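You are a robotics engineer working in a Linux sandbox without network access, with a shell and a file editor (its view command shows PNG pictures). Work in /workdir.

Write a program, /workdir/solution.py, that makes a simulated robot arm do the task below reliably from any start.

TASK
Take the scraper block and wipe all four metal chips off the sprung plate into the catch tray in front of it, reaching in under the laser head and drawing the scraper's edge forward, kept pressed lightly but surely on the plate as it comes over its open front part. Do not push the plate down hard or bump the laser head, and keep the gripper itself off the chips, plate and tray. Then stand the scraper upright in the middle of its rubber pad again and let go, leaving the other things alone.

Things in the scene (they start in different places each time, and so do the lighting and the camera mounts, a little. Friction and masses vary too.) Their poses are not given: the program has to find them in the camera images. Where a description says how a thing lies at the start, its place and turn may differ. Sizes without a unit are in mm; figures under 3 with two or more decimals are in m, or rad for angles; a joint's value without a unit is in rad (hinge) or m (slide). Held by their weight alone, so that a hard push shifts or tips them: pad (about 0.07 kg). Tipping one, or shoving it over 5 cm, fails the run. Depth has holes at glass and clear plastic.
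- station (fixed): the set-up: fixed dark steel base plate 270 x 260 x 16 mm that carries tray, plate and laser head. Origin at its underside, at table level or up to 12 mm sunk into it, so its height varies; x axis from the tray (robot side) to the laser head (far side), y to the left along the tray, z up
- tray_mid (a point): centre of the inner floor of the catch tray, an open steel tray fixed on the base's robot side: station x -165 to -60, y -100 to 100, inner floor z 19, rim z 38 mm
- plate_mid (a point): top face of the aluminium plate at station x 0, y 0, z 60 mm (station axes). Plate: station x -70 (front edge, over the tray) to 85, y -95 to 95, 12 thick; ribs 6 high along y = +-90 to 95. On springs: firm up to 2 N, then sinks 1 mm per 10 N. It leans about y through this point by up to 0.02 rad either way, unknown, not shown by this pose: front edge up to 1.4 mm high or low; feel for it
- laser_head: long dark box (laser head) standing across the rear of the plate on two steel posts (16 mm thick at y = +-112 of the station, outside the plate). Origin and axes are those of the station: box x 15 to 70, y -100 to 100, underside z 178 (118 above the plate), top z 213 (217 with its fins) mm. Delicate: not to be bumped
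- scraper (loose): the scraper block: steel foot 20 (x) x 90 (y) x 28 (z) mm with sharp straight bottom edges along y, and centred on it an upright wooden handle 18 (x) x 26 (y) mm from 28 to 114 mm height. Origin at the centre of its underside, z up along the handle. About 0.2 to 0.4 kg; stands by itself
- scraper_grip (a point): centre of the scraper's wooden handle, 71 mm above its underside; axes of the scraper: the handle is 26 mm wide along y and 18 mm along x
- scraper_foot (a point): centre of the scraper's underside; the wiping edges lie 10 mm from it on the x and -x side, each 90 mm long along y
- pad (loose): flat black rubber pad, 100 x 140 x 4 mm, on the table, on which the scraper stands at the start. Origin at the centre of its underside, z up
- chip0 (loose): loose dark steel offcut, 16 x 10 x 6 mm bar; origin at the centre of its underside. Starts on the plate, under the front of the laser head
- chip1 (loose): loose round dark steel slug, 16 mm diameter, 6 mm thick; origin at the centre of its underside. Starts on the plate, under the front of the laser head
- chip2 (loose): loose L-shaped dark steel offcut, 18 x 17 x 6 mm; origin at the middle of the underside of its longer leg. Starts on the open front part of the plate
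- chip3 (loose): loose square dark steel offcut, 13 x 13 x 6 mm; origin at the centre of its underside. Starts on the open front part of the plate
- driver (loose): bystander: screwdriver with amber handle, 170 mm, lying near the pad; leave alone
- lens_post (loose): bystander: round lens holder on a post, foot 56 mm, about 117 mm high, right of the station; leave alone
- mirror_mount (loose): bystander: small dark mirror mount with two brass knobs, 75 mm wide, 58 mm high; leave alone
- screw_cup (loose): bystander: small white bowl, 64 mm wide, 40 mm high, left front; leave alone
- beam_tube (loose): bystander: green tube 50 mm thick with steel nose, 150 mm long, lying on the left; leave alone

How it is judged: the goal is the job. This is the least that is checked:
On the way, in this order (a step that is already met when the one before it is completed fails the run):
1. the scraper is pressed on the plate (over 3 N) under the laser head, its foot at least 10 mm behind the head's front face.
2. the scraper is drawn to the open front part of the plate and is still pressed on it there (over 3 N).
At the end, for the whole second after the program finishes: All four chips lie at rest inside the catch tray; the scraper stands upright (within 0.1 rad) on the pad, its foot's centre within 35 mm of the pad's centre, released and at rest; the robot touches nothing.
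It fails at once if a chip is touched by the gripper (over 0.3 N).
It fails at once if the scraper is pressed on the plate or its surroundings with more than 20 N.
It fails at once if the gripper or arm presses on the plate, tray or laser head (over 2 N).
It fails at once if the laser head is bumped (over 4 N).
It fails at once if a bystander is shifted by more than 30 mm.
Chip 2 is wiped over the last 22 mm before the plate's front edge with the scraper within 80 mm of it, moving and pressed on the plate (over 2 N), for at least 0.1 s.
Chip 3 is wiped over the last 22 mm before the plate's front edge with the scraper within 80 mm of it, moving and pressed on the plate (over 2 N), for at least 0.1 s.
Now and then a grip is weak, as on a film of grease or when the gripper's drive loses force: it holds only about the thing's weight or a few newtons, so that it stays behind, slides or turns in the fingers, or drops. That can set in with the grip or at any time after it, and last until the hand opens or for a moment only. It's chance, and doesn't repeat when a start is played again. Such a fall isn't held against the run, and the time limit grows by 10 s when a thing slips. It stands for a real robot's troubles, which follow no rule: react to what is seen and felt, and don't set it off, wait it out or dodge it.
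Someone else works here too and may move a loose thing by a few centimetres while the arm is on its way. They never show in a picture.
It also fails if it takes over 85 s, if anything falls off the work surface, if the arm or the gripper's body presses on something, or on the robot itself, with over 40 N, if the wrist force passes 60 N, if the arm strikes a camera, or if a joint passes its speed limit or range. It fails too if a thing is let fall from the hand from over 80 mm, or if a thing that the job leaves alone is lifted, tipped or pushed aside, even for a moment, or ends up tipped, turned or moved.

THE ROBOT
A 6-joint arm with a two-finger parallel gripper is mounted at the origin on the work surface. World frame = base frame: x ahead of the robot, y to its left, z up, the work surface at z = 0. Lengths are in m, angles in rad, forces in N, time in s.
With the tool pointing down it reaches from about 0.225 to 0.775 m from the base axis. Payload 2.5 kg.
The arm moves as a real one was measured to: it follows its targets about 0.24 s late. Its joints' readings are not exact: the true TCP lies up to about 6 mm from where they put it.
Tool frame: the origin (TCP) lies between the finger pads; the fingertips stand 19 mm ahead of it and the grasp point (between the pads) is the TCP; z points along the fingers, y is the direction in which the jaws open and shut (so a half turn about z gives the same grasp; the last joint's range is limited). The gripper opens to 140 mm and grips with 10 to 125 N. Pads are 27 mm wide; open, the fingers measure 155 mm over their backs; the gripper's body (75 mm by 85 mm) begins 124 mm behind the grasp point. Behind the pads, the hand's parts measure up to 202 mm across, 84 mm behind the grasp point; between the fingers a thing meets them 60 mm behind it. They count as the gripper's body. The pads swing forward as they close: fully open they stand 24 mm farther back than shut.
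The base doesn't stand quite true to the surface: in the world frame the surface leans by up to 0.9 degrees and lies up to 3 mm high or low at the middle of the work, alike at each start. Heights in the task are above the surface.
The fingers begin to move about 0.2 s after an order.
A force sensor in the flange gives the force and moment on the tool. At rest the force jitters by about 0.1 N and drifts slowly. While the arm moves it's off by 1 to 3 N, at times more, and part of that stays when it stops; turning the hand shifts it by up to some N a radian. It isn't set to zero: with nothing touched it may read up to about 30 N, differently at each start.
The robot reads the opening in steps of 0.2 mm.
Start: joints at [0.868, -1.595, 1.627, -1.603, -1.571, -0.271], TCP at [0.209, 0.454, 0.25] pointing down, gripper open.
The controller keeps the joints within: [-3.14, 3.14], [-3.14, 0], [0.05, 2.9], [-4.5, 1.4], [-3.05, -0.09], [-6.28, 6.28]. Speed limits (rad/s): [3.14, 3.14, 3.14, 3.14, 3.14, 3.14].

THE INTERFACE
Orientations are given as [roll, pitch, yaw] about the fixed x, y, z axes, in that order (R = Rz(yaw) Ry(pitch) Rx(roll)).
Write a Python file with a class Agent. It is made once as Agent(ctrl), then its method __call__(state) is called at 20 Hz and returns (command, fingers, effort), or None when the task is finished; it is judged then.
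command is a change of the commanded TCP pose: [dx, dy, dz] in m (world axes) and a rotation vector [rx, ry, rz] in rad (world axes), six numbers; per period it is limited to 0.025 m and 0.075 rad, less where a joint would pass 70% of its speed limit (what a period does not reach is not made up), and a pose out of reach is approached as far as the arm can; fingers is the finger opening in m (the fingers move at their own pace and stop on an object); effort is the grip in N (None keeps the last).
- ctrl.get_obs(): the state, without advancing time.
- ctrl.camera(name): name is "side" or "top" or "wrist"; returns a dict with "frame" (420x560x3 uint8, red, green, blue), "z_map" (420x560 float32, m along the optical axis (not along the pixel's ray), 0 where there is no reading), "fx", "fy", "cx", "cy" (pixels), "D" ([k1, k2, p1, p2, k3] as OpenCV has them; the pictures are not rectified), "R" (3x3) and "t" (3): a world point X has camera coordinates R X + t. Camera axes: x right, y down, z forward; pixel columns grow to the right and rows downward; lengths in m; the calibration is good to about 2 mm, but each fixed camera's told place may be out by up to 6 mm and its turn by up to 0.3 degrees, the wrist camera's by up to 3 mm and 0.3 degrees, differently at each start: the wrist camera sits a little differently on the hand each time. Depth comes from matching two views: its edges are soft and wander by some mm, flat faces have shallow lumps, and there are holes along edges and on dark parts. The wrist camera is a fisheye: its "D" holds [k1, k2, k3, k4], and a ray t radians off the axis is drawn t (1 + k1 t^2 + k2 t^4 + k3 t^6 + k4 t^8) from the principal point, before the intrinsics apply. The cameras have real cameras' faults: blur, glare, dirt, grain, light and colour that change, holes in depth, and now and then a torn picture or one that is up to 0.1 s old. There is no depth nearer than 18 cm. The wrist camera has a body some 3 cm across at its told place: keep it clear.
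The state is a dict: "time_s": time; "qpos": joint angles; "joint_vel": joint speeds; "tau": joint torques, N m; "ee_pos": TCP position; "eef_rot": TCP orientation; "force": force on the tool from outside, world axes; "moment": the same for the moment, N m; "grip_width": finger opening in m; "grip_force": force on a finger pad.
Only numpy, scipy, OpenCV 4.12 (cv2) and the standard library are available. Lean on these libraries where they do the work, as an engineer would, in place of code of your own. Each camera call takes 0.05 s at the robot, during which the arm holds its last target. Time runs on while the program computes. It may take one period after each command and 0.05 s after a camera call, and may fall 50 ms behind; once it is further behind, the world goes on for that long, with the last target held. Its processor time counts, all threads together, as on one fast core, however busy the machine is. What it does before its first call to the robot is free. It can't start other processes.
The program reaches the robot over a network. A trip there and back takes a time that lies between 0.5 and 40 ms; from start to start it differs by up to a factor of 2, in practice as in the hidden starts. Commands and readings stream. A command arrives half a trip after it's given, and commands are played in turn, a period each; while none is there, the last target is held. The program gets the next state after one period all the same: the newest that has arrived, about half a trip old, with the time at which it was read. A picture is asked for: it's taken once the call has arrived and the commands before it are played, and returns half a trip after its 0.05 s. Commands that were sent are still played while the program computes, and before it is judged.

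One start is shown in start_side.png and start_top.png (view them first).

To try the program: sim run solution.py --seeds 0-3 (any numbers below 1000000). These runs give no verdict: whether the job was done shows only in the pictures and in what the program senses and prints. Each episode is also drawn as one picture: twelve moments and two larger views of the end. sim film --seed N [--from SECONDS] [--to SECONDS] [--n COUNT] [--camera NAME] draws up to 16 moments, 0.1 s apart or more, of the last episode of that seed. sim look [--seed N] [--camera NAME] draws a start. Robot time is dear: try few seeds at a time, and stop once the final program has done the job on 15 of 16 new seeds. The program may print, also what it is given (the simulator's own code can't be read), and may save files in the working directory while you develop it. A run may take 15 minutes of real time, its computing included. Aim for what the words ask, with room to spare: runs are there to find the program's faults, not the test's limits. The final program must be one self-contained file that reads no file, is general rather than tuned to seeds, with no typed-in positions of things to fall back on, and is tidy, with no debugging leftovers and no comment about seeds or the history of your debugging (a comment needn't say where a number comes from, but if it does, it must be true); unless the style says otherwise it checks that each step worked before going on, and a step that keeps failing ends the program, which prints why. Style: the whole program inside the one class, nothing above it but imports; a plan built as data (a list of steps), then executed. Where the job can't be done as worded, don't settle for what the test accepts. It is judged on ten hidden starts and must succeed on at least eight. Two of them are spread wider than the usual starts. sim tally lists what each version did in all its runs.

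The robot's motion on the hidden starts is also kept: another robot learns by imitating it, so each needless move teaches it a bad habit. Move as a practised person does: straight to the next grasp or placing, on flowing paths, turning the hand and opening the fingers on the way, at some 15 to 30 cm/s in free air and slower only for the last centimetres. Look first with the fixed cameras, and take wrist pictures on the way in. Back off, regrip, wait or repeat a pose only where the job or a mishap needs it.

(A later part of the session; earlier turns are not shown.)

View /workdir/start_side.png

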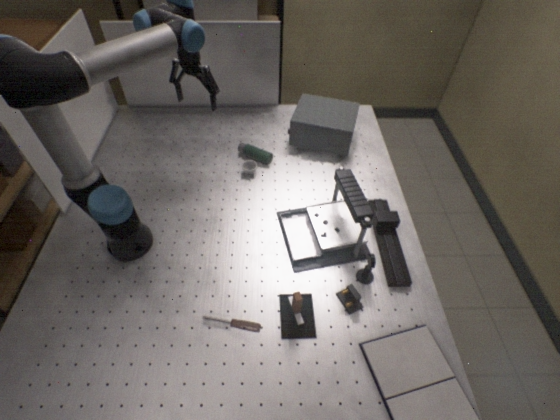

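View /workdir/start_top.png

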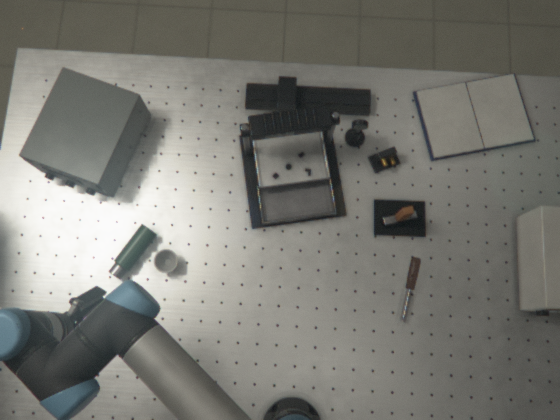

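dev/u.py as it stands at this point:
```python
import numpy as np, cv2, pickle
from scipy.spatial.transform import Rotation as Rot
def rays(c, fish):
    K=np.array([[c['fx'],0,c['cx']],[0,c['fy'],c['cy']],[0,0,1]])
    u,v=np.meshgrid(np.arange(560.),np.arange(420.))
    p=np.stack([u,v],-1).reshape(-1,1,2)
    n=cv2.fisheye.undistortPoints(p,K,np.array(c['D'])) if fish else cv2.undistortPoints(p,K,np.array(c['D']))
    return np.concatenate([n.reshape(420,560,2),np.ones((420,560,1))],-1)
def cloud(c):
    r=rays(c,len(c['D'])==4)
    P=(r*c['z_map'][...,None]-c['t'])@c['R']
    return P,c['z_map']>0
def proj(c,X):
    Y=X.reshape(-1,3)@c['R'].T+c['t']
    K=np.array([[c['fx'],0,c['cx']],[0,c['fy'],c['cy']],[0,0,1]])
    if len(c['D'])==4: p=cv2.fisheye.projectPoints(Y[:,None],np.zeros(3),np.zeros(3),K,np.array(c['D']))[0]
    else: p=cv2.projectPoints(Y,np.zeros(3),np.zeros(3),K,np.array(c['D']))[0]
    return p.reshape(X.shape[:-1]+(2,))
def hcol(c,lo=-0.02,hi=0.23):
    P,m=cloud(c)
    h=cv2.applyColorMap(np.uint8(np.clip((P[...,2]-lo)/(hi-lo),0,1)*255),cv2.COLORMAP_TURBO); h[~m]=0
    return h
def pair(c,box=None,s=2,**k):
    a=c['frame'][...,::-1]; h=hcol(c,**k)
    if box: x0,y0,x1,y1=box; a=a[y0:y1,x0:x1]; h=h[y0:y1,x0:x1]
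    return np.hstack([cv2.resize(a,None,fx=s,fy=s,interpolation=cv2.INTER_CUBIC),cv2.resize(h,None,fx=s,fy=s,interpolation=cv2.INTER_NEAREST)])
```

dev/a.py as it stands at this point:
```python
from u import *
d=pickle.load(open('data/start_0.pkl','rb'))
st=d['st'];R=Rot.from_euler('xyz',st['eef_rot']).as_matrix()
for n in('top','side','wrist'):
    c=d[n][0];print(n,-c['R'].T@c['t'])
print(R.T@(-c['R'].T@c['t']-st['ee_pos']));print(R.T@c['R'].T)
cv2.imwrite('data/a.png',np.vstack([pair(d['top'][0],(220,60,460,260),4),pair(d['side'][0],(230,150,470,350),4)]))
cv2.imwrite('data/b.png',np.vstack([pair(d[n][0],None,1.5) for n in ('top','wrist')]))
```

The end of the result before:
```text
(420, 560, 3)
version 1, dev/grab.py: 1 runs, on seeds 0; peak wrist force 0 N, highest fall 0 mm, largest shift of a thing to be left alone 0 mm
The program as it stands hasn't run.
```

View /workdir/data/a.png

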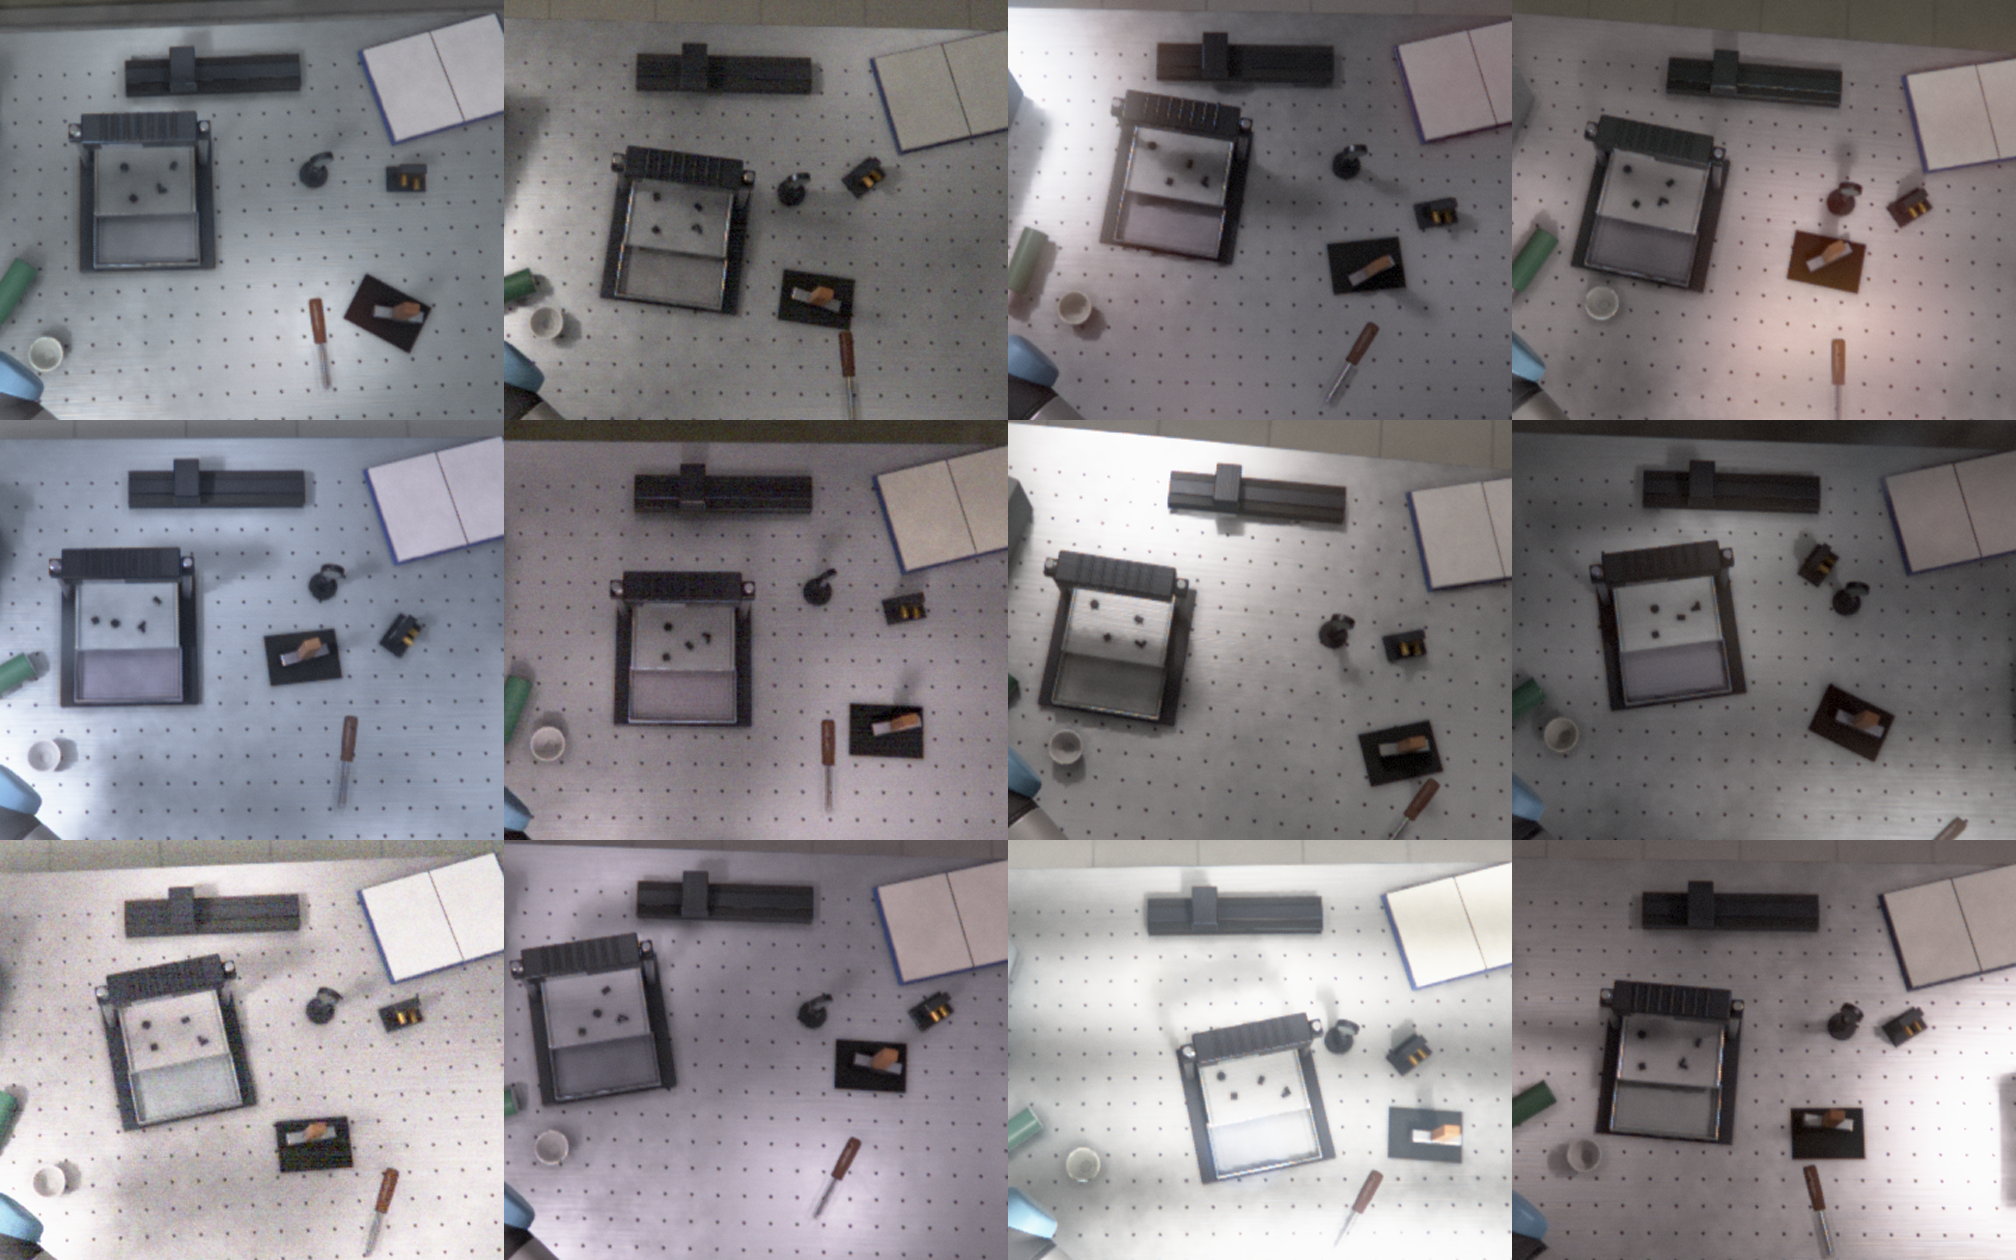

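```bash
cd /workdir; sed -i 's/range(3)/range(2)/; /print/d; /for n in (.top.,.side.,.wrist.):$/{x;s/^/x/;/xx/{x;d};x}' dev/grab.py; cat dev/grab.py; for s in 2 3 4 5 9 10 11; do sim run dev/grab.py --seeds $s | head -1; done; ls data
```

```text
import numpy as np, pickle, time, glob
class Agent:
    def __init__(s, ctrl):
        s.c=ctrl
    def __call__(s, st):
        d={'st':st}
        for n in ('top','side','wrist'):
            d[n]=[s.c.camera(n) for i in range(2)]
        k=len(glob.glob('/workdir/data/start_*.pkl'))
        pickle.dump(d,open('/workdir/data/start_%d.pkl'%k,'wb'))
        return None
seed 2: ran (1.64 s)
seed 3: ran (1.64 s)
seed 4: ran (1.63 s)
seed 5: ran (1.64 s)
seed 9: ran (1.64 s)
seed 10: ran (1.63 s)
seed 11: ran (1.63 s)
a.png
b.png
start_0.pkl
start_1.pkl
start_2.pkl
start_3.pkl
start_4.pkl
start_5.pkl
start_6.pkl
start_7.pkl
```

```bash
cd /workdir; cat > dev/a.py <<'E'
from u import *
out=[]
for k in range(8):
    d=pickle.load(open('data/start_%d.pkl'%k,'rb'))
    for n in('side','wrist','top'):
        c=d[n][0];P,m=cloud(c)
        Q=P[m&(abs(P[...,2])<.03)&(P[...,0]>.15)&(P[...,0]<.85)&(abs(P[...,1])<.5)][::7]
        A=np.c_[Q[:,:2]-[.5,0],np.ones(len(Q))];w=np.ones(len(Q),bool)
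        for t in(.015,.008,.005,.005):
            p=np.linalg.lstsq(A[w],Q[w,2],rcond=None)[0];w=abs(A@p-Q[:,2])<t
        print(n,(p*1000).round(1),end=' ')
    h=P[...,2]-(P[...,0]-.5)*p[0]-P[...,1]*p[1]-p[2]
    N,L,S,_=cv2.connectedComponentsWithStats(np.uint8(m&(h>.19)&(h<.23)))
    i=1+np.argmax(S[1:,4]);q=P[L==i];r=cv2.minAreaRect(np.float32(q[:,:2]*1000))
    yaw=np.radians((r[2]+45)%90-45);R=Rot.from_euler('z',yaw).as_matrix()
    o=np.r_[np.array(r[0])/1000,np.median(q[:,2])-.214]-R@[.0425,0,0]
    print('\n',k,o.round(3),round(yaw,3),np.round(r[1]))
    x,y=np.meshgrid(np.arange(.11,-.19,-.0007),np.arange(.15,-.15,-.0007),indexing='ij')
    uv=proj(c,np.stack([x,y,0*x+.063],-1)@R.T+o).astype('f4')
    im=cv2.remap(c['frame'][...,::-1],uv[...,0],uv[...,1],cv2.INTER_CUBIC)
    for xx in(-.07,0,.015,.045): cv2.line(im,(0,int((.11-xx)/.0007)),(429,int((.11-xx)/.0007)),(0,0,255))
    for yy in(-.09,-.045,.045,.09): cv2.line(im,(int((.15-yy)/.0007),0),(int((.15-yy)/.0007),429),(0,200,0))
    out.append(im)
cv2.imwrite('data/a.png',np.vstack([np.hstack(out[:4]),np.hstack(out[4:])]))
E
python dev/a.py
```

View /workdir/data/a.png

```text
side [-11.6  -4.4 -10.1] wrist [-3.4 -4.3  2.7] top [-8.3 -6.5  3.4] 
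 0 [ 0.595  0.137 -0.012] -0.157 [214.  47.]
side [-2.3 -5.9 -3. ] wrist [ 2.  -6.6  2.2] top [-3.4 -6.7  4.4] 
 1 [ 0.587  0.085 -0.003] -0.095 [234.  59.]
side [ -5.9 -12.1  -5.2] wrist [-1.7 -5.2  2. ] top [ -9.6 -10.4   1.8] 
 2 [ 0.663  0.126 -0.012] -0.153 [211.  57.]
side [-8.8 -4.9 -3.1] wrist [-0.9 -5.  -0.5] top [-9.9 -7.3 -3.6] 
 3 [ 0.624  0.174 -0.01 ] -0.151 [236.  60.]
side [-6.4 -5.3 -3.6] wrist [ 1.  -3.8  3.4] top [-6.9 -6.7  1.9] 
 4 [ 0.615  0.174 -0.003] 0.028 [ 60. 232.]
side [-10.1  -2.2  -5.6] wrist [ 2.5 -1.9  3.5] top [-5.3 -8.1  1.1] 
 5 [ 0.643  0.09  -0.009] 0.134 [ 57. 232.]
side [-9.1 -3.3 -0.7] wrist [-1.6 -2.7  0.9] top [-7.8 -3.1 -9.7] 
 6 [ 0.654  0.245 -0.017] 0.177 [ 57. 232.]
side [-8.3 -5.8  9. ] wrist [ 3.8 -6.2  1.6] top [-10.8  -9.6  -4.9] 
 7 [ 0.526 -0.023 -0.019] 0.154 [ 54. 222.]
```

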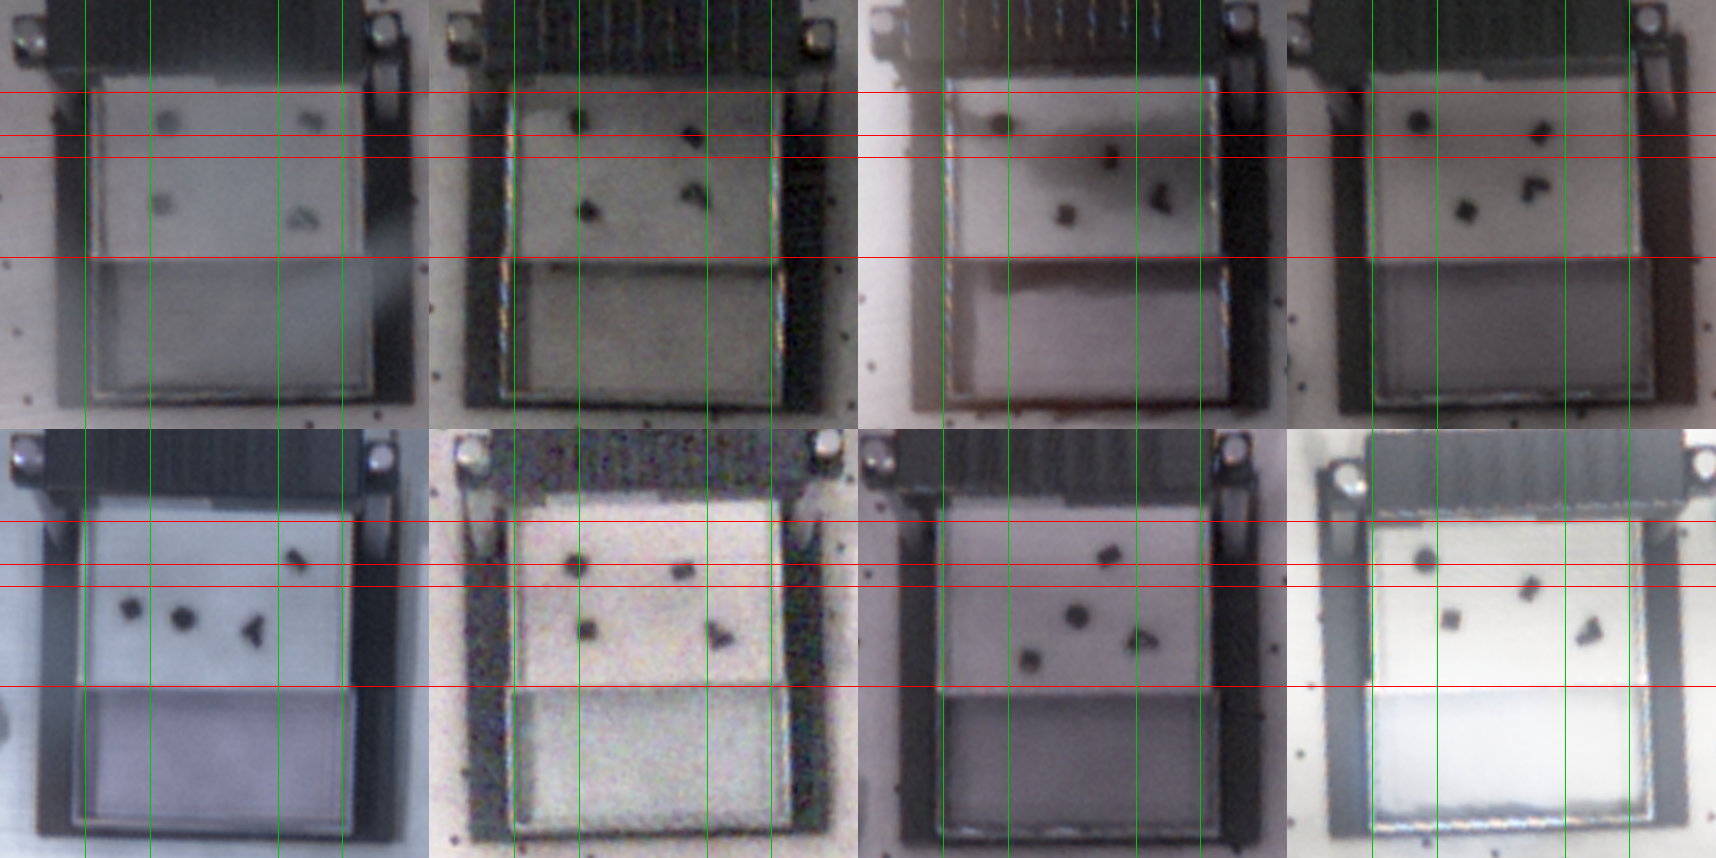

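```bash
cd /workdir; cat > dev/kin.py <<'E'
from u import *
from scipy.optimize import least_squares
def fk(q,all=False):
    T=np.diag([-1.,-1,1,1]);L=[]
    for t,a,d,al in zip(q,[0,-.425,-.3922,0,0,0],[.1625,0,0,.1333,.0997,.0996+.225],[np.pi/2,0,0,np.pi/2,-np.pi/2,0]):
        c,s,ca,sa=np.cos(t),np.sin(t),np.cos(al),np.sin(al)
        T=T@np.array([[c,-s*ca,s*sa,a*c],[s,c*ca,-c*sa,a*s],[0,sa,ca,d],[0,0,0,1]]);L.append(T[:3,3])
    return (T,L) if all else T
q0=np.array([0.867696,-1.5945,1.6272,-1.6035,-1.5708,-0.271308])
T0=fk(q0);Rd=Rot.from_euler('xyz',[np.pi,0,1.139]).as_matrix();off=T0[:3,:3].T@Rd
def ik(p,R,q):
    return least_squares(lambda q:np.r_[fk(q)[:3,3]-p,.3*Rot.from_matrix(fk(q)[:3,:3]@off@R.T).as_rotvec()],q)
if __name__=='__main__':
  print(T0.round(3),off.round(2))
  for sx,sy,yaw in[(.53,0,0),(.5,0,.2),(.5,0,-.2),(.47,0,0),(.5,-.05,.25),(.68,.25,-.25)]:
    for th in(20,28,35,42):
      for ly in (-.035,.035):
        t=np.radians(th);S=Rot.from_euler('z',yaw)
        R=(S*Rot.from_euler('y',-t)*Rot.from_euler('x',np.pi)).as_matrix()
        p=np.array([sx,sy,.05])+S.apply([-.072+.01*np.cos(t)-.071*np.sin(t),ly,.01*np.sin(t)+.071*np.cos(t)])
        r=ik(p,R,np.array([-.3,-1.8,2.3,-2.3,-1.57,-.3]));print(sx,sy,yaw,th,ly,r.x.round(2),round(r.cost,6))
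for th in(25,30,33,36,40):
  for xe in(40,46,55,65):
    t=np.radians(th);o=[]
    for lift in(0,13):
        d=np.array([15-xe,118-lift]);u=d@[np.cos(t),np.sin(t)]-10;v=d@[-np.sin(t),np.cos(t)]
        o+=[round(u),round(v),round(min(np.hypot(max(u-9,0),max(v-114,0)),np.hypot(max(u-13.5,0),max(v-117,0)),np.hypot(max(u-20,0),max(117-v,0))))]
    print(th,xe,o)
E
python dev/kin.py
```

```text
[[ 0.908 -0.418  0.     0.21 ]
 [-0.418 -0.908  0.     0.454]
 [ 0.    -0.    -1.     0.25 ]
 [ 0.     0.     0.     1.   ]] [[ 0.  1. -0.]
 [-1.  0.  0.]
 [ 0.  0.  1.]]
0.53 0 0 20 -0.035 [-0.52 -1.92  2.36 -2.32 -1.4  -0.49] 0.0
0.53 0 0 20 0.035 [-0.31 -1.91  2.36 -2.36 -1.47 -0.29] 0.0
0.53 0 0 28 -0.035 [-0.61 -2.04  2.51 -2.45 -1.3  -0.56] 0.0
0.53 0 0 28 0.035 [-0.37 -2.02  2.51 -2.52 -1.4  -0.33] 0.0
0.53 0 0 35 -0.035 [-0.73 -2.15  2.64 -2.54 -1.18 -0.63] 0.0
0.53 0 0 35 0.035 [-0.44 -2.11  2.65 -2.67 -1.32 -0.37] 0.0
0.53 0 0 42 -0.035 [-0.89 -2.29  2.77 -2.57 -1.03 -0.74] 0.0
0.53 0 0 42 0.035 [-0.54 -2.21  2.79 -2.8  -1.22 -0.42] 0.0
0.5 0 0.2 20 -0.035 [-0.66 -1.97  2.37 -2.2  -1.31 -0.83] 0.0
0.5 0 0.2 20 0.035 [-0.48 -2.04  2.42 -2.22 -1.35 -0.65] 0.0
0.5 0 0.2 28 -0.035 [-0.81 -2.1   2.5  -2.24 -1.16 -0.95] 0.0
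0.5 0 0.2 28 0.035 [-0.62 -2.2   2.55 -2.27 -1.22 -0.76] 0.0
0.5 0 0.2 35 -0.035 [-0.98 -2.23  2.61 -2.21 -1.01 -1.11] 0.0
0.5 0 0.2 35 0.035 [-0.8  -2.38  2.67 -2.22 -1.07 -0.91] 0.0
0.5 0 0.2 42 -0.035 [-1.19 -2.39  2.7  -2.04 -0.85 -1.32] 0.0
0.5 0 0.2 42 0.035 [-1.06 -2.66  2.75 -1.93 -0.88 -1.16] 0.0
0.5 0 -0.2 20 -0.035 [-0.45 -2.03  2.43 -2.31 -1.49 -0.23] 0.0
0.5 0 -0.2 20 0.035 [-0.2  -1.95  2.39 -2.36 -1.57  0.  ] 0.0
0.5 0 -0.2 28 -0.035 [-0.5  -2.16  2.57 -2.45 -1.43 -0.27] 0.0
0.5 0 -0.2 28 0.035 [-0.2  -2.04  2.53 -2.55 -1.57  0.  ] 0.0
0.5 0 -0.2 35 -0.035 [-0.58 -2.3   2.7  -2.55 -1.36 -0.31] 0.0
0.5 0 -0.2 35 0.035 [-0.19 -2.1   2.66 -2.74 -1.57  0.  ] 0.0
0.5 0 -0.2 42 -0.035 [-0.7  -2.48  2.83 -2.59 -1.25 -0.38] 0.0
0.5 0 -0.2 42 0.035 [-0.19 -2.12  2.78 -2.97 -1.58  0.  ] 0.0
0.47 0 0 20 -0.035 [-0.64 -2.14  2.46 -2.18 -1.37 -0.61] 0.0
0.47 0 0 20 0.035 [-0.38 -2.13  2.47 -2.23 -1.44 -0.36] 0.0
0.47 0 0 28 -0.035 [-0.79 -2.33  2.59 -2.19 -1.23 -0.73] 0.0
0.47 0 0 28 0.035 [-0.48 -2.31  2.61 -2.31 -1.35 -0.43] 0.0
0.47 0 0 35 -0.035 [-1.01 -2.57  2.69 -2.05 -1.06 -0.92] 0.0
0.47 0 0 35 0.035 [-0.63 -2.52  2.72 -2.29 -1.23 -0.53] 0.0
0.47 0 0 42 -0.035 [-1.41 -2.98  2.71 -1.44 -0.85 -1.36] 0.0
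0.47 0 0 42 0.035 [-0.92 -2.96  2.8  -1.91 -1.01 -0.78] 0.0
0.5 -0.05 0.25 20 -0.035 [-0.8  -1.91  2.32 -2.16 -1.27 -1.02] 0.0
0.5 -0.05 0.25 20 0.035 [-0.66 -2.03  2.39 -2.16 -1.3  -0.88] 0.0
0.5 -0.05 0.25 28 -0.035 [-0.95 -2.01  2.44 -2.19 -1.12 -1.16] 0.0
0.5 -0.05 0.25 28 0.035 [-0.83 -2.17  2.52 -2.16 -1.14 -1.03] 0.0
0.5 -0.05 0.25 35 -0.035 [-1.11 -2.1   2.53 -2.15 -0.98 -1.31] 0.0
0.5 -0.05 0.25 35 0.035 [-1.02 -2.32  2.61 -2.07 -0.99 -1.21] 0.0
0.5 -0.05 0.25 42 -0.035 [-1.28 -2.18  2.61 -2.05 -0.84 -1.51] 0.0
0.5 -0.05 0.25 42 0.035 [-1.25 -2.49  2.68 -1.82 -0.84 -1.48] 0.0
0.68 0.25 -0.25 20 -0.035 [ 0.26 -1.36  1.84 -2.36 -1.74  0.48] 0.0
0.68 0.25 -0.25 20 0.035 [ 0.37 -1.25  1.7  -2.31 -1.77  0.59] 0.0
0.68 0.25 -0.25 28 -0.035 [ 0.31 -1.39  1.98 -2.58 -1.82  0.51] 0.0
0.68 0.25 -0.25 28 0.035 [ 0.42 -1.28  1.83 -2.51 -1.87  0.61] 0.0
0.68 0.25 -0.25 35 -0.035 [ 0.36 -1.39  2.08 -2.78 -1.9   0.52] 0.0
0.68 0.25 -0.25 35 0.035 [ 0.47 -1.28  1.92 -2.7  -1.96  0.62] 0.0
0.68 0.25 -0.25 42 -0.035 [ 0.41 -1.36  2.17 -3.   -1.99  0.52] 0.0
0.68 0.25 -0.25 42 0.035 [ 0.52 -1.25  2.01 -2.9  -2.06  0.62] 0.0
25 40 [17, 118, 0, 12, 106, 0]
25 46 [12, 120, 0, 6, 108, 0]
25 55 [4, 124, 0, -2, 112, 0]
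25 65 [-5, 128, 0, -11, 116, 0]
30 40 [27, 115, 8, 21, 103, 7]
30 46 [22, 118, 2, 16, 106, 2]
30 55 [14, 122, 0, 8, 111, 0]
30 65 [6, 127, 0, -1, 116, 0]
33 40 [33, 113, 14, 26, 102, 13]
33 46 [28, 116, 8, 21, 105, 8]
33 55 [21, 121, 1, 14, 110, 0]
33 65 [12, 126, 0, 5, 115, 0]
36 40 [39, 110, 20, 31, 100, 18]
36 46 [34, 114, 15, 27, 103, 13]
36 55 [27, 119, 7, 19, 108, 6]
36 65 [19, 125, 0, 11, 114, 0]
40 40 [47, 106, 29, 38, 97, 25]
40 46 [42, 110, 23, 34, 100, 20]
40 55 [35, 116, 15, 27, 106, 13]
40 65 [28, 123, 8, 19, 113, 4]
```

```bash
cd /workdir; cat > dev/p0.py <<'E'
import itertools
from collections import deque
import cv2
import numpy as np
from scipy.spatial.transform import Rotation

class P:
    HANDLE=np.array([[-9,-13,28],[9,13,114]])/1e3
    FOOT=np.array([[-10,-45,0],[10,45,28]])/1e3
    def __init__(self): self.rays={}
    @staticmethod
    def pose(xyz=(0,0,0),rotvec=(0,0,0)):
        T=np.eye(4);T[:3,:3]=Rotation.from_rotvec(rotvec).as_matrix();T[:3,3]=xyz;return T
    @staticmethod
    def apply(T,p): return np.asarray(p)@T[:3,:3].T+T[:3,3]
    def prepare(self,name,shot):
        shot=dict(shot);shot['name']=name
        shot['K']=np.array([[shot['fx'],0,shot['cx']],[0,shot['fy'],shot['cy']],[0,0,1]])
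        shot['eye']=-shot['R'].T@shot['t']
        if name not in self.rays:
            g=np.mgrid[:420,:560][::-1].transpose(1,2,0).reshape(-1,1,2).astype(float)
            und=cv2.fisheye.undistortPoints if name=='wrist' else cv2.undistortPoints
            self.rays[name]=np.dstack([und(g,shot['K'],np.array(shot['D'])).reshape(420,560,2),np.ones((420,560))]).astype('f4')
        shot['cloud']=cv2.transform(self.rays[name]*shot['z_map'][...,None],np.c_[shot['R'].T,shot['eye']])
        return shot
    def project(self,shot,pts):
        c=pts@shot['R'].T+shot['t'];D=shot['D']
        r=np.hypot(c[...,0],c[...,1])+1e-9
        t=np.arctan2(r,c[...,2]) if shot['name']=='wrist' else r/c[...,2]
        k=D if shot['name']=='wrist' else [D[0],D[1],D[4]]
        s=t*np.polyval([*k[::-1],1],t*t)/r
        return (c[...,:2]*s[...,None]*[shot['fx'],shot['fy']]+[shot['cx'],shot['cy']]).astype('f4')
    def ortho(self,shot,frame,xs,ys,key='frame'):
        x,y=np.meshgrid(xs,ys,indexing='ij')
        uv=self.project(shot,self.apply(frame,np.dstack([x,y,0*x])))
        return cv2.remap(shot[key],uv,None,cv2.INTER_LINEAR)
    def table(self,shot):
        p=shot['cloud'][::4,::4][shot['z_map'][::4,::4]>0]
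        p=p[(abs(p[:,2])<.03)&(abs(p[:,0]-.5)<.35)&(abs(p[:,1])<.5)]
        A=np.c_[p[:,:2],np.ones(len(p))];keep=np.ones(len(p),bool)
        for tol in(.015,.008,.005,.005):
            c=np.linalg.lstsq(A[keep],p[keep,2],rcond=None)[0];keep=abs(A@c-p[:,2])<tol
        return self.pose((0,0,c[2]),(c[1],-c[0],0))
    def blobs(self,mask,least):
        n,lab,st,_=cv2.connectedComponentsWithStats(mask.astype('u1'))
        return [lab==i for i in range(1,n) if st[i,4]>=least]
    def coarse(self,shot):
        tab=self.table(shot);pts=cv2.transform(shot['cloud'],np.linalg.inv(tab)[:3]);h=np.where(shot['z_map']>0,pts[...,2],-1)
        best=None
        for b in self.blobs((h>.185)&(h<.23),400):
            q=pts[b];c,size,ang=cv2.minAreaRect(q[:,:2]*1000)
            e=abs(min(size)-55)+abs(max(size)-225)/2
            if best is None or e<best[0]:best=(e,c,np.radians((ang+(90 if size[0]>size[1] else 0)+90)%180-90),np.median(q[:,2]))
        st=self.pose((*np.array(best[1])/1000,best[3]-.215),(0,0,best[2]))@self.pose((-.0425,0,0))
        q=self.apply(np.linalg.inv(st),pts[(h>.02)&(h<.09)])
        q=q[(abs(q[:,2]-.06)<.012)&(abs(q[:,1])<.125)&(q[:,0]>-.09)&(q[:,0]<.02)]
        st=tab@st@self.pose((0,np.percentile(q[:,1],[3,97]).mean(),np.median(q[:,2])-.06))
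        rgb=shot['frame'].astype('f4');warm=(rgb[...,0]-rgb[...,2])/(rgb.sum(2)+30)
        c=[(warm[b].mean(),np.median(pts[b],0),b.sum()) for b in self.blobs((h>.085)&(h<.13)&(abs(pts[...,0]-.5)<.3)&(abs(pts[...,1])<.55),20) if b.sum()<400]
        print([(round(a,2),p.round(3),n) for a,p,n in c])
        p=max(c,key=lambda a:a[0])[1]
        yaws=np.radians(np.arange(-90,90,3));s=[]
        for y in yaws:
            g=self.ortho(shot,tab@self.pose((p[0],p[1],.032),(0,0,y)),np.arange(-.02,.021,.004),np.arange(-.044,.045,.004)).mean((1,2))
            s.append(g[4:7].mean()-g[[0,1,-2,-1]].mean())
        return tab,st,tab@self.pose((p[0],p[1],.004),(0,0,yaws[np.argmax(s)]))
E
cat > dev/explore.py <<'E'
import sys;sys.path.insert(0,'/workdir/dev')
from p0 import *
import pickle
class Agent(P):
    def __init__(s,ctrl):
        super().__init__();s.c=ctrl;s.g=None;s.log=[];s.shots=[];s.w=.14;s.e=100
    def __call__(s,st):
        s.st=st
        if s.g is None:
            s.cmd=s.pose(st['ee_pos'],Rotation.from_euler('xyz',st['eef_rot']).as_rotvec());s.g=s.run()
        try:T=next(s.g)
        except StopIteration:
            pickle.dump((s.log,s.shots,s.meta),open('/workdir/data/ex.pkl','wb'));return None
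        d=np.r_[T[:3,3]-s.cmd[:3,3],Rotation.from_matrix(T[:3,:3]@s.cmd[:3,:3].T).as_rotvec()];s.cmd=T
        s.log.append((st,T));return d,s.w,s.e
    def pic(s,tag,names=('wrist',)):
        for n in names:s.shots.append((tag,n,s.st,s.c.camera(n)))
    def go(s,T,dur,tag=None):
        A=s.cmd;r=Rotation.from_matrix(T[:3,:3]@A[:3,:3].T).as_rotvec();n=int(dur*20)
        for i in range(1,n+1):
            u=i/n;u=u*u*(3-2*u);B=s.pose(A[:3,3]+u*(T[:3,3]-A[:3,3]),r*u);B[:3,:3]=B[:3,:3]@A[:3,:3]
            if tag and i%8==0:s.pic(tag)
            yield B
    def hold(s,t):
        for i in range(int(t*20)):yield s.cmd
    def run(s):
        s.pic('start',('top','side'))
        tab,st,sc=s.meta=s.coarse(s.prepare('top',s.shots[0][3]));G=s.pose((0,0,.071),(np.pi,0,0));s.w=.07
        yield from s.go(sc@s.pose((0,0,.13))@G,3.5,'transit');yield from s.hold(.5);s.pic('above')
        yield from s.go(sc@s.pose((0,0,.075))@G,.6);yield from s.hold(.5);s.pic('above2')
        yield from s.go(sc@G,1);yield from s.hold(.5);s.pic('at');s.w=0
        yield from s.hold(1.5);s.pic('closed')
        yield from s.go(sc@s.pose((0,0,.09))@G,1);yield from s.hold(.5);s.pic('lifted',('wrist','side','top'))
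        E=lambda x,y,z:st@s.pose((x,y,.06+z),(0,-.63,0))@s.pose((.01,0,0))@G
        yield from s.go(E(-.07,-.034,.035),2.5,'carry');yield from s.hold(.5);s.pic('front',('wrist','side','top'))
        yield from s.go(E(.04,-.034,.018),1.5);yield from s.hold(.5);s.pic('in',('wrist','side','top'))
        z=.018;f0=s.st['force'][2]
        while z>-.012 and s.st['force'][2]-f0<2:
            z-=.0002;yield E(.04,-.034,z)
        print('touch',z);z+=.0003
        for i in range(20): yield E(.04,-.034,z)
        for x in np.arange(.04,-.066,-.0012):
            z+=np.clip((s.st['force'][2]-f0-8)*.00001,-.0002,.0002);yield E(x,-.034,z)
        yield from s.go(E(-.072,-.034,.02),.6);yield from s.hold(.5);s.pic('done',('wrist','side','top'))
        yield from s.go(E(-.07,.034,.03),1);yield from s.hold(.5);s.pic('left',('wrist','side','top'))
        yield from s.go(sc@s.pose((0,0,.09))@G,2.5,'back');yield from s.go(sc@s.pose((0,0,.002))@G,1.5);yield from s.hold(.5);s.w=.07
        yield from s.hold(1);yield from s.go(sc@s.pose((0,0,.09))@G,1);yield from s.hold(.4);s.pic('end')
E
cat > dev/a.py <<'E'
from p0 import *
import pickle
for k in range(8):
    d=pickle.load(open('data/start_%d.pkl'%k,'rb'));p=P()
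    for T in p.coarse(p.prepare('top',d['top'][0]))[1:]:print('   ',T[:3,3].round(4),Rotation.from_matrix(T[:3,:3]).as_rotvec().round(3))
E
python dev/a.py
```

```text
[(np.float32(-0.01), array([ 0.665, -0.149,  0.103], dtype=float32), np.int64(48)), (np.float32(0.18), array([ 0.461, -0.297,  0.105], dtype=float32), np.int64(108))]
    [ 0.5938  0.1272 -0.0097] [-0.007  0.008 -0.157]
    [ 0.4606 -0.2971  0.0097] [-0.007  0.007 -0.262]
[(np.float32(-0.02), array([ 0.647, -0.139,  0.104], dtype=float32), np.int64(50)), (np.float32(0.22), array([ 0.428, -0.171,  0.105], dtype=float32), np.int64(98))]
    [5.865e-01 8.480e-02 1.000e-04] [-0.007  0.003 -0.082]
    [ 0.4275 -0.1712  0.0099] [-0.007  0.003 -0.314]
[(np.float32(-0.01), array([0.687, 0.012, 0.102], dtype=float32), np.int64(57)), (np.float32(-0.02), array([ 0.675, -0.204,  0.103], dtype=float32), np.int64(27)), (np.float32(0.16), array([ 0.467, -0.245,  0.106], dtype=float32), np.int64(73))]
    [ 0.6614  0.12   -0.0121] [-0.011  0.009 -0.151]
    [ 0.4674 -0.2446  0.0086] [-0.008  0.013  0.524]
[(np.float32(0.0), array([0.67 , 0.248, 0.1  ], dtype=float32), np.int64(45)), (np.float32(0.02), array([0.647, 0.059, 0.107], dtype=float32), np.int64(25)), (np.float32(0.1), array([ 0.642, -0.185,  0.107], dtype=float32), np.int64(46)), (np.float32(0.21), array([ 0.526, -0.166,  0.102], dtype=float32), np.int64(79))]
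    [ 0.6224  0.1726 -0.0073] [-0.008  0.009 -0.154]
    [ 0.526  -0.1657  0.0014] [-0.004  0.012  0.576]
[(np.float32(-0.06), array([ 0.677, -0.2  ,  0.103], dtype=float32), np.int64(53)), (np.float32(-0.07), array([0.656, 0.062, 0.105], dtype=float32), np.int64(24)), (np.float32(-0.06), array([0.649, 0.283, 0.109], dtype=float32), np.int64(21)), (np.float32(0.1), array([ 0.531, -0.159,  0.106], dtype=float32), np.int64(73))]
    [ 0.6144  0.173  -0.0014] [-0.006  0.007  0.033]
    [ 0.5308 -0.1587  0.0067] [-0.006  0.008  0.209]
[(np.float32(-0.0), array([ 0.681, -0.204,  0.103], dtype=float32), np.int64(57)), (np.float32(-0.02), array([0.668, 0.204, 0.107], dtype=float32), np.int64(26)), (np.float32(0.18), array([ 0.427, -0.162,  0.102], dtype=float32), np.int64(51))]
    [ 0.6438  0.0873 -0.0064] [-0.008  0.006  0.134]
    [ 0.4268 -0.1618  0.0067] [-0.008  0.006  0.105]
[(np.float32(-0.03), array([0.67 , 0.361, 0.109], dtype=float32), np.int64(21)), (np.float32(-0.01), array([0.682, 0.301, 0.101], dtype=float32), np.int64(25)), (np.float32(-0.01), array([ 0.658, -0.178,  0.104], dtype=float32), np.int64(54)), (np.float32(0.19), array([ 0.558, -0.299,  0.102], dtype=float32), np.int64(91))]
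    [ 0.6534  0.2443 -0.0156] [-0.003  0.008  0.171]
    [ 0.558  -0.2987 -0.0051] [-0.004  0.007 -0.209]
[(np.float32(-0.03), array([ 0.613, -0.205,  0.105], dtype=float32), np.int64(42)), (np.float32(0.11), array([ 0.418, -0.368,  0.104], dtype=float32), np.int64(101))]
    [ 0.527  -0.029  -0.0181] [-0.009  0.011  0.189]
    [ 0.418  -0.3682  0.0035] [-0.01   0.01  -0.105]
```

```bash
cd /workdir; sim run dev/explore.py --seeds 5; cat > dev/a.py <<'E'
from u import *
log,shots,meta=pickle.load(open('data/ex.pkl','rb'))
print([(i,s[0],s[1]) for i,s in enumerate(shots)])
W=[s for s in shots if s[1]=='wrist' and s[0] in('above','above2','at','lifted','front','in','done','left')]
I=[pair(s[3],(100,40,460,380),1.35) for s in W]
cv2.imwrite('data/a.png',np.vstack([np.hstack(I[k:k+2]) for k in(0,2,4,6)]))
for st,T in log:
    R=Rot.from_euler('xyz',st['eef_rot']).as_matrix()
    print('%.2f'%st['time_s'],(T[:3,3]*1e3).round(1),((st['ee_pos']-T[:3,3])*1e3).round(2),st['force'].round(1),(R.T@st['moment']).round(2),round(st['grip_width']*1e3,1),round(st['grip_force']),file=open('data/log.txt','a'))
E
rm -f data/log.txt; python dev/a.py; awk 'NR%3==0' data/log.txt
```

View /workdir/data/a.png

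```text
seed 5: stopped at 36.70 s: the program stopped with an error, or used up its computing time (36.7 s)
  peaks (forces smoothed over 0.04 s; joint_speed as a share of its limit): {'wrist_N': 19.59, 'joint_speed': 0.22}
  printed:
    Traceback (most recent call last):
      File "/workdir/dev/explore.py", line 11, in __call__
        try:T=next(s.g)
              ~~~~^^^^^
    StopIteration
    
    During handling of the above exception, another exception occurred:
    
    Traceback (most recent call last):
      File "/workdir/dev/explore.py", line 13, in __call__
        pickle.dump((s.log,s.shots,s.meta),open('/workdir/data/ex.pkl','wb'));return None
        ~~~~~~~~~~~^^^^^^^^^^^^^^^^^^^^^^^^^^^^^^^^^^^^^^^^^^^^^^^^^^^^^^^^^^
    OSError: [Errno 27] File too large
    [(np.float32(-0.06), array([ 0.677, -0.2  ,  0.103], dtype=float32), np.int64(53)), (np.float32(-0.07), array([0.656, 0.062, 0.105], dtype=float32), np.int64(24)), (np.float32(-0.06), array([0.649, 0.283, 0.109], dtype=float32), np.int64(21)), (np.float32(0.1), array([ 0.531, -0.159,  0.106], dtype=float32), np.int64(73))]
    touch -0.000600000000000003
seed 5 drawn, picture: /workdir/pics/film_9_5.png
1 run
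Traceback (most recent call last):
  File "/workdir/dev/a.py", line 2, in <module>
    log,shots,meta=pickle.load(open('data/ex.pkl','rb'))
                   ~~~~~~~~~~~^^^^^^^^^^^^^^^^^^^^^^^^^^
_pickle.UnpicklingError: pickle data was truncated
awk: fatal: cannot open file `data/log.txt' for reading: No such file or directory
```

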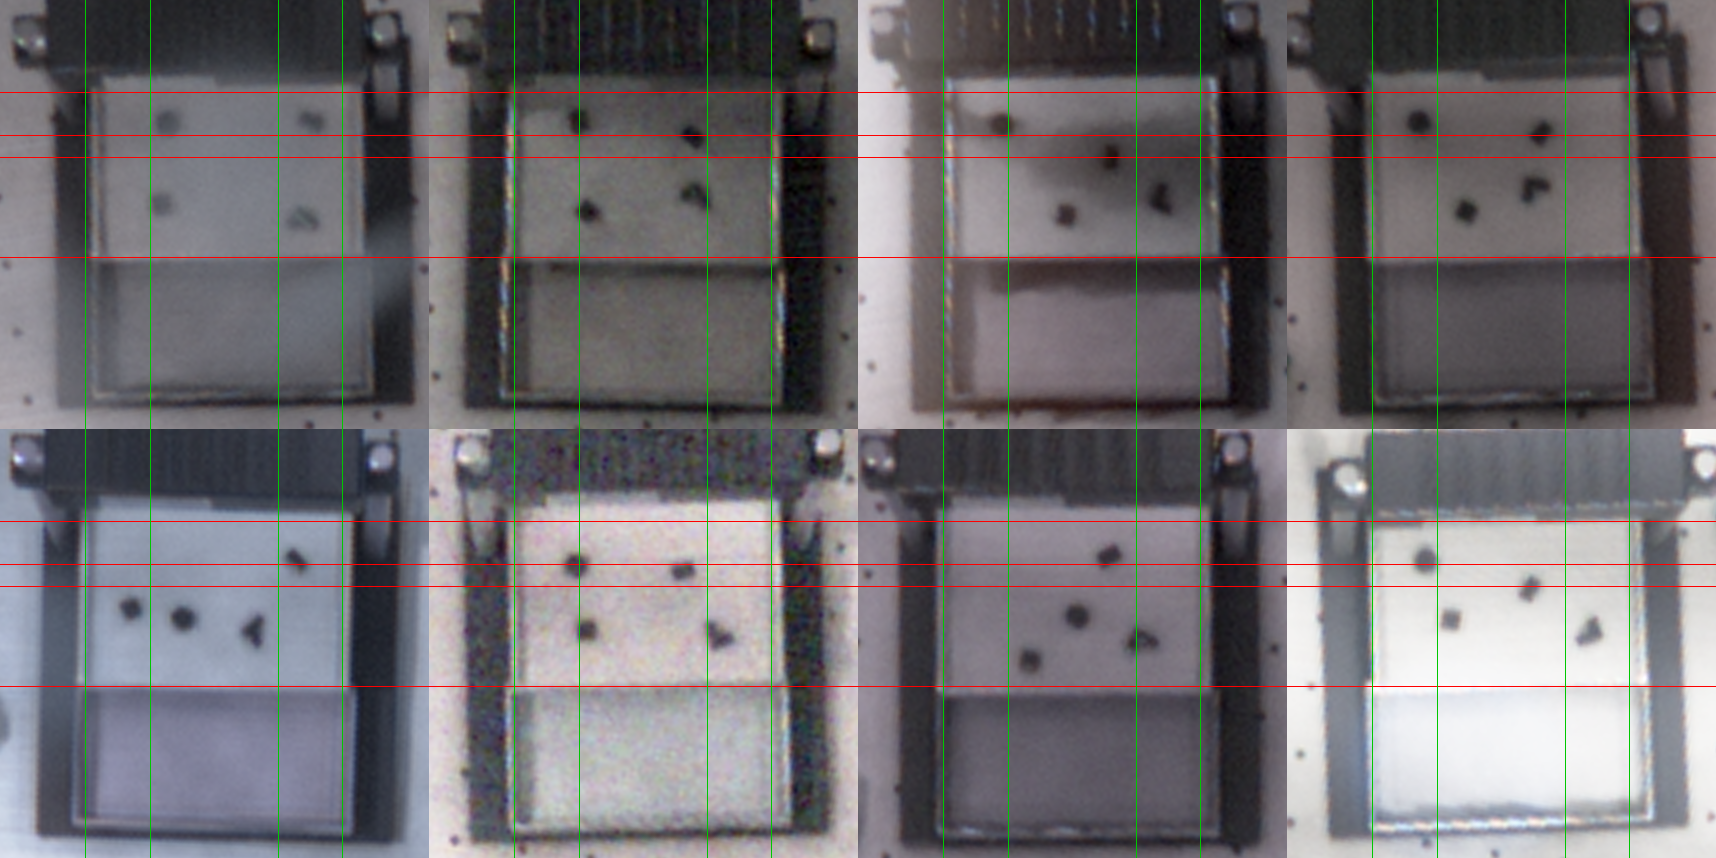

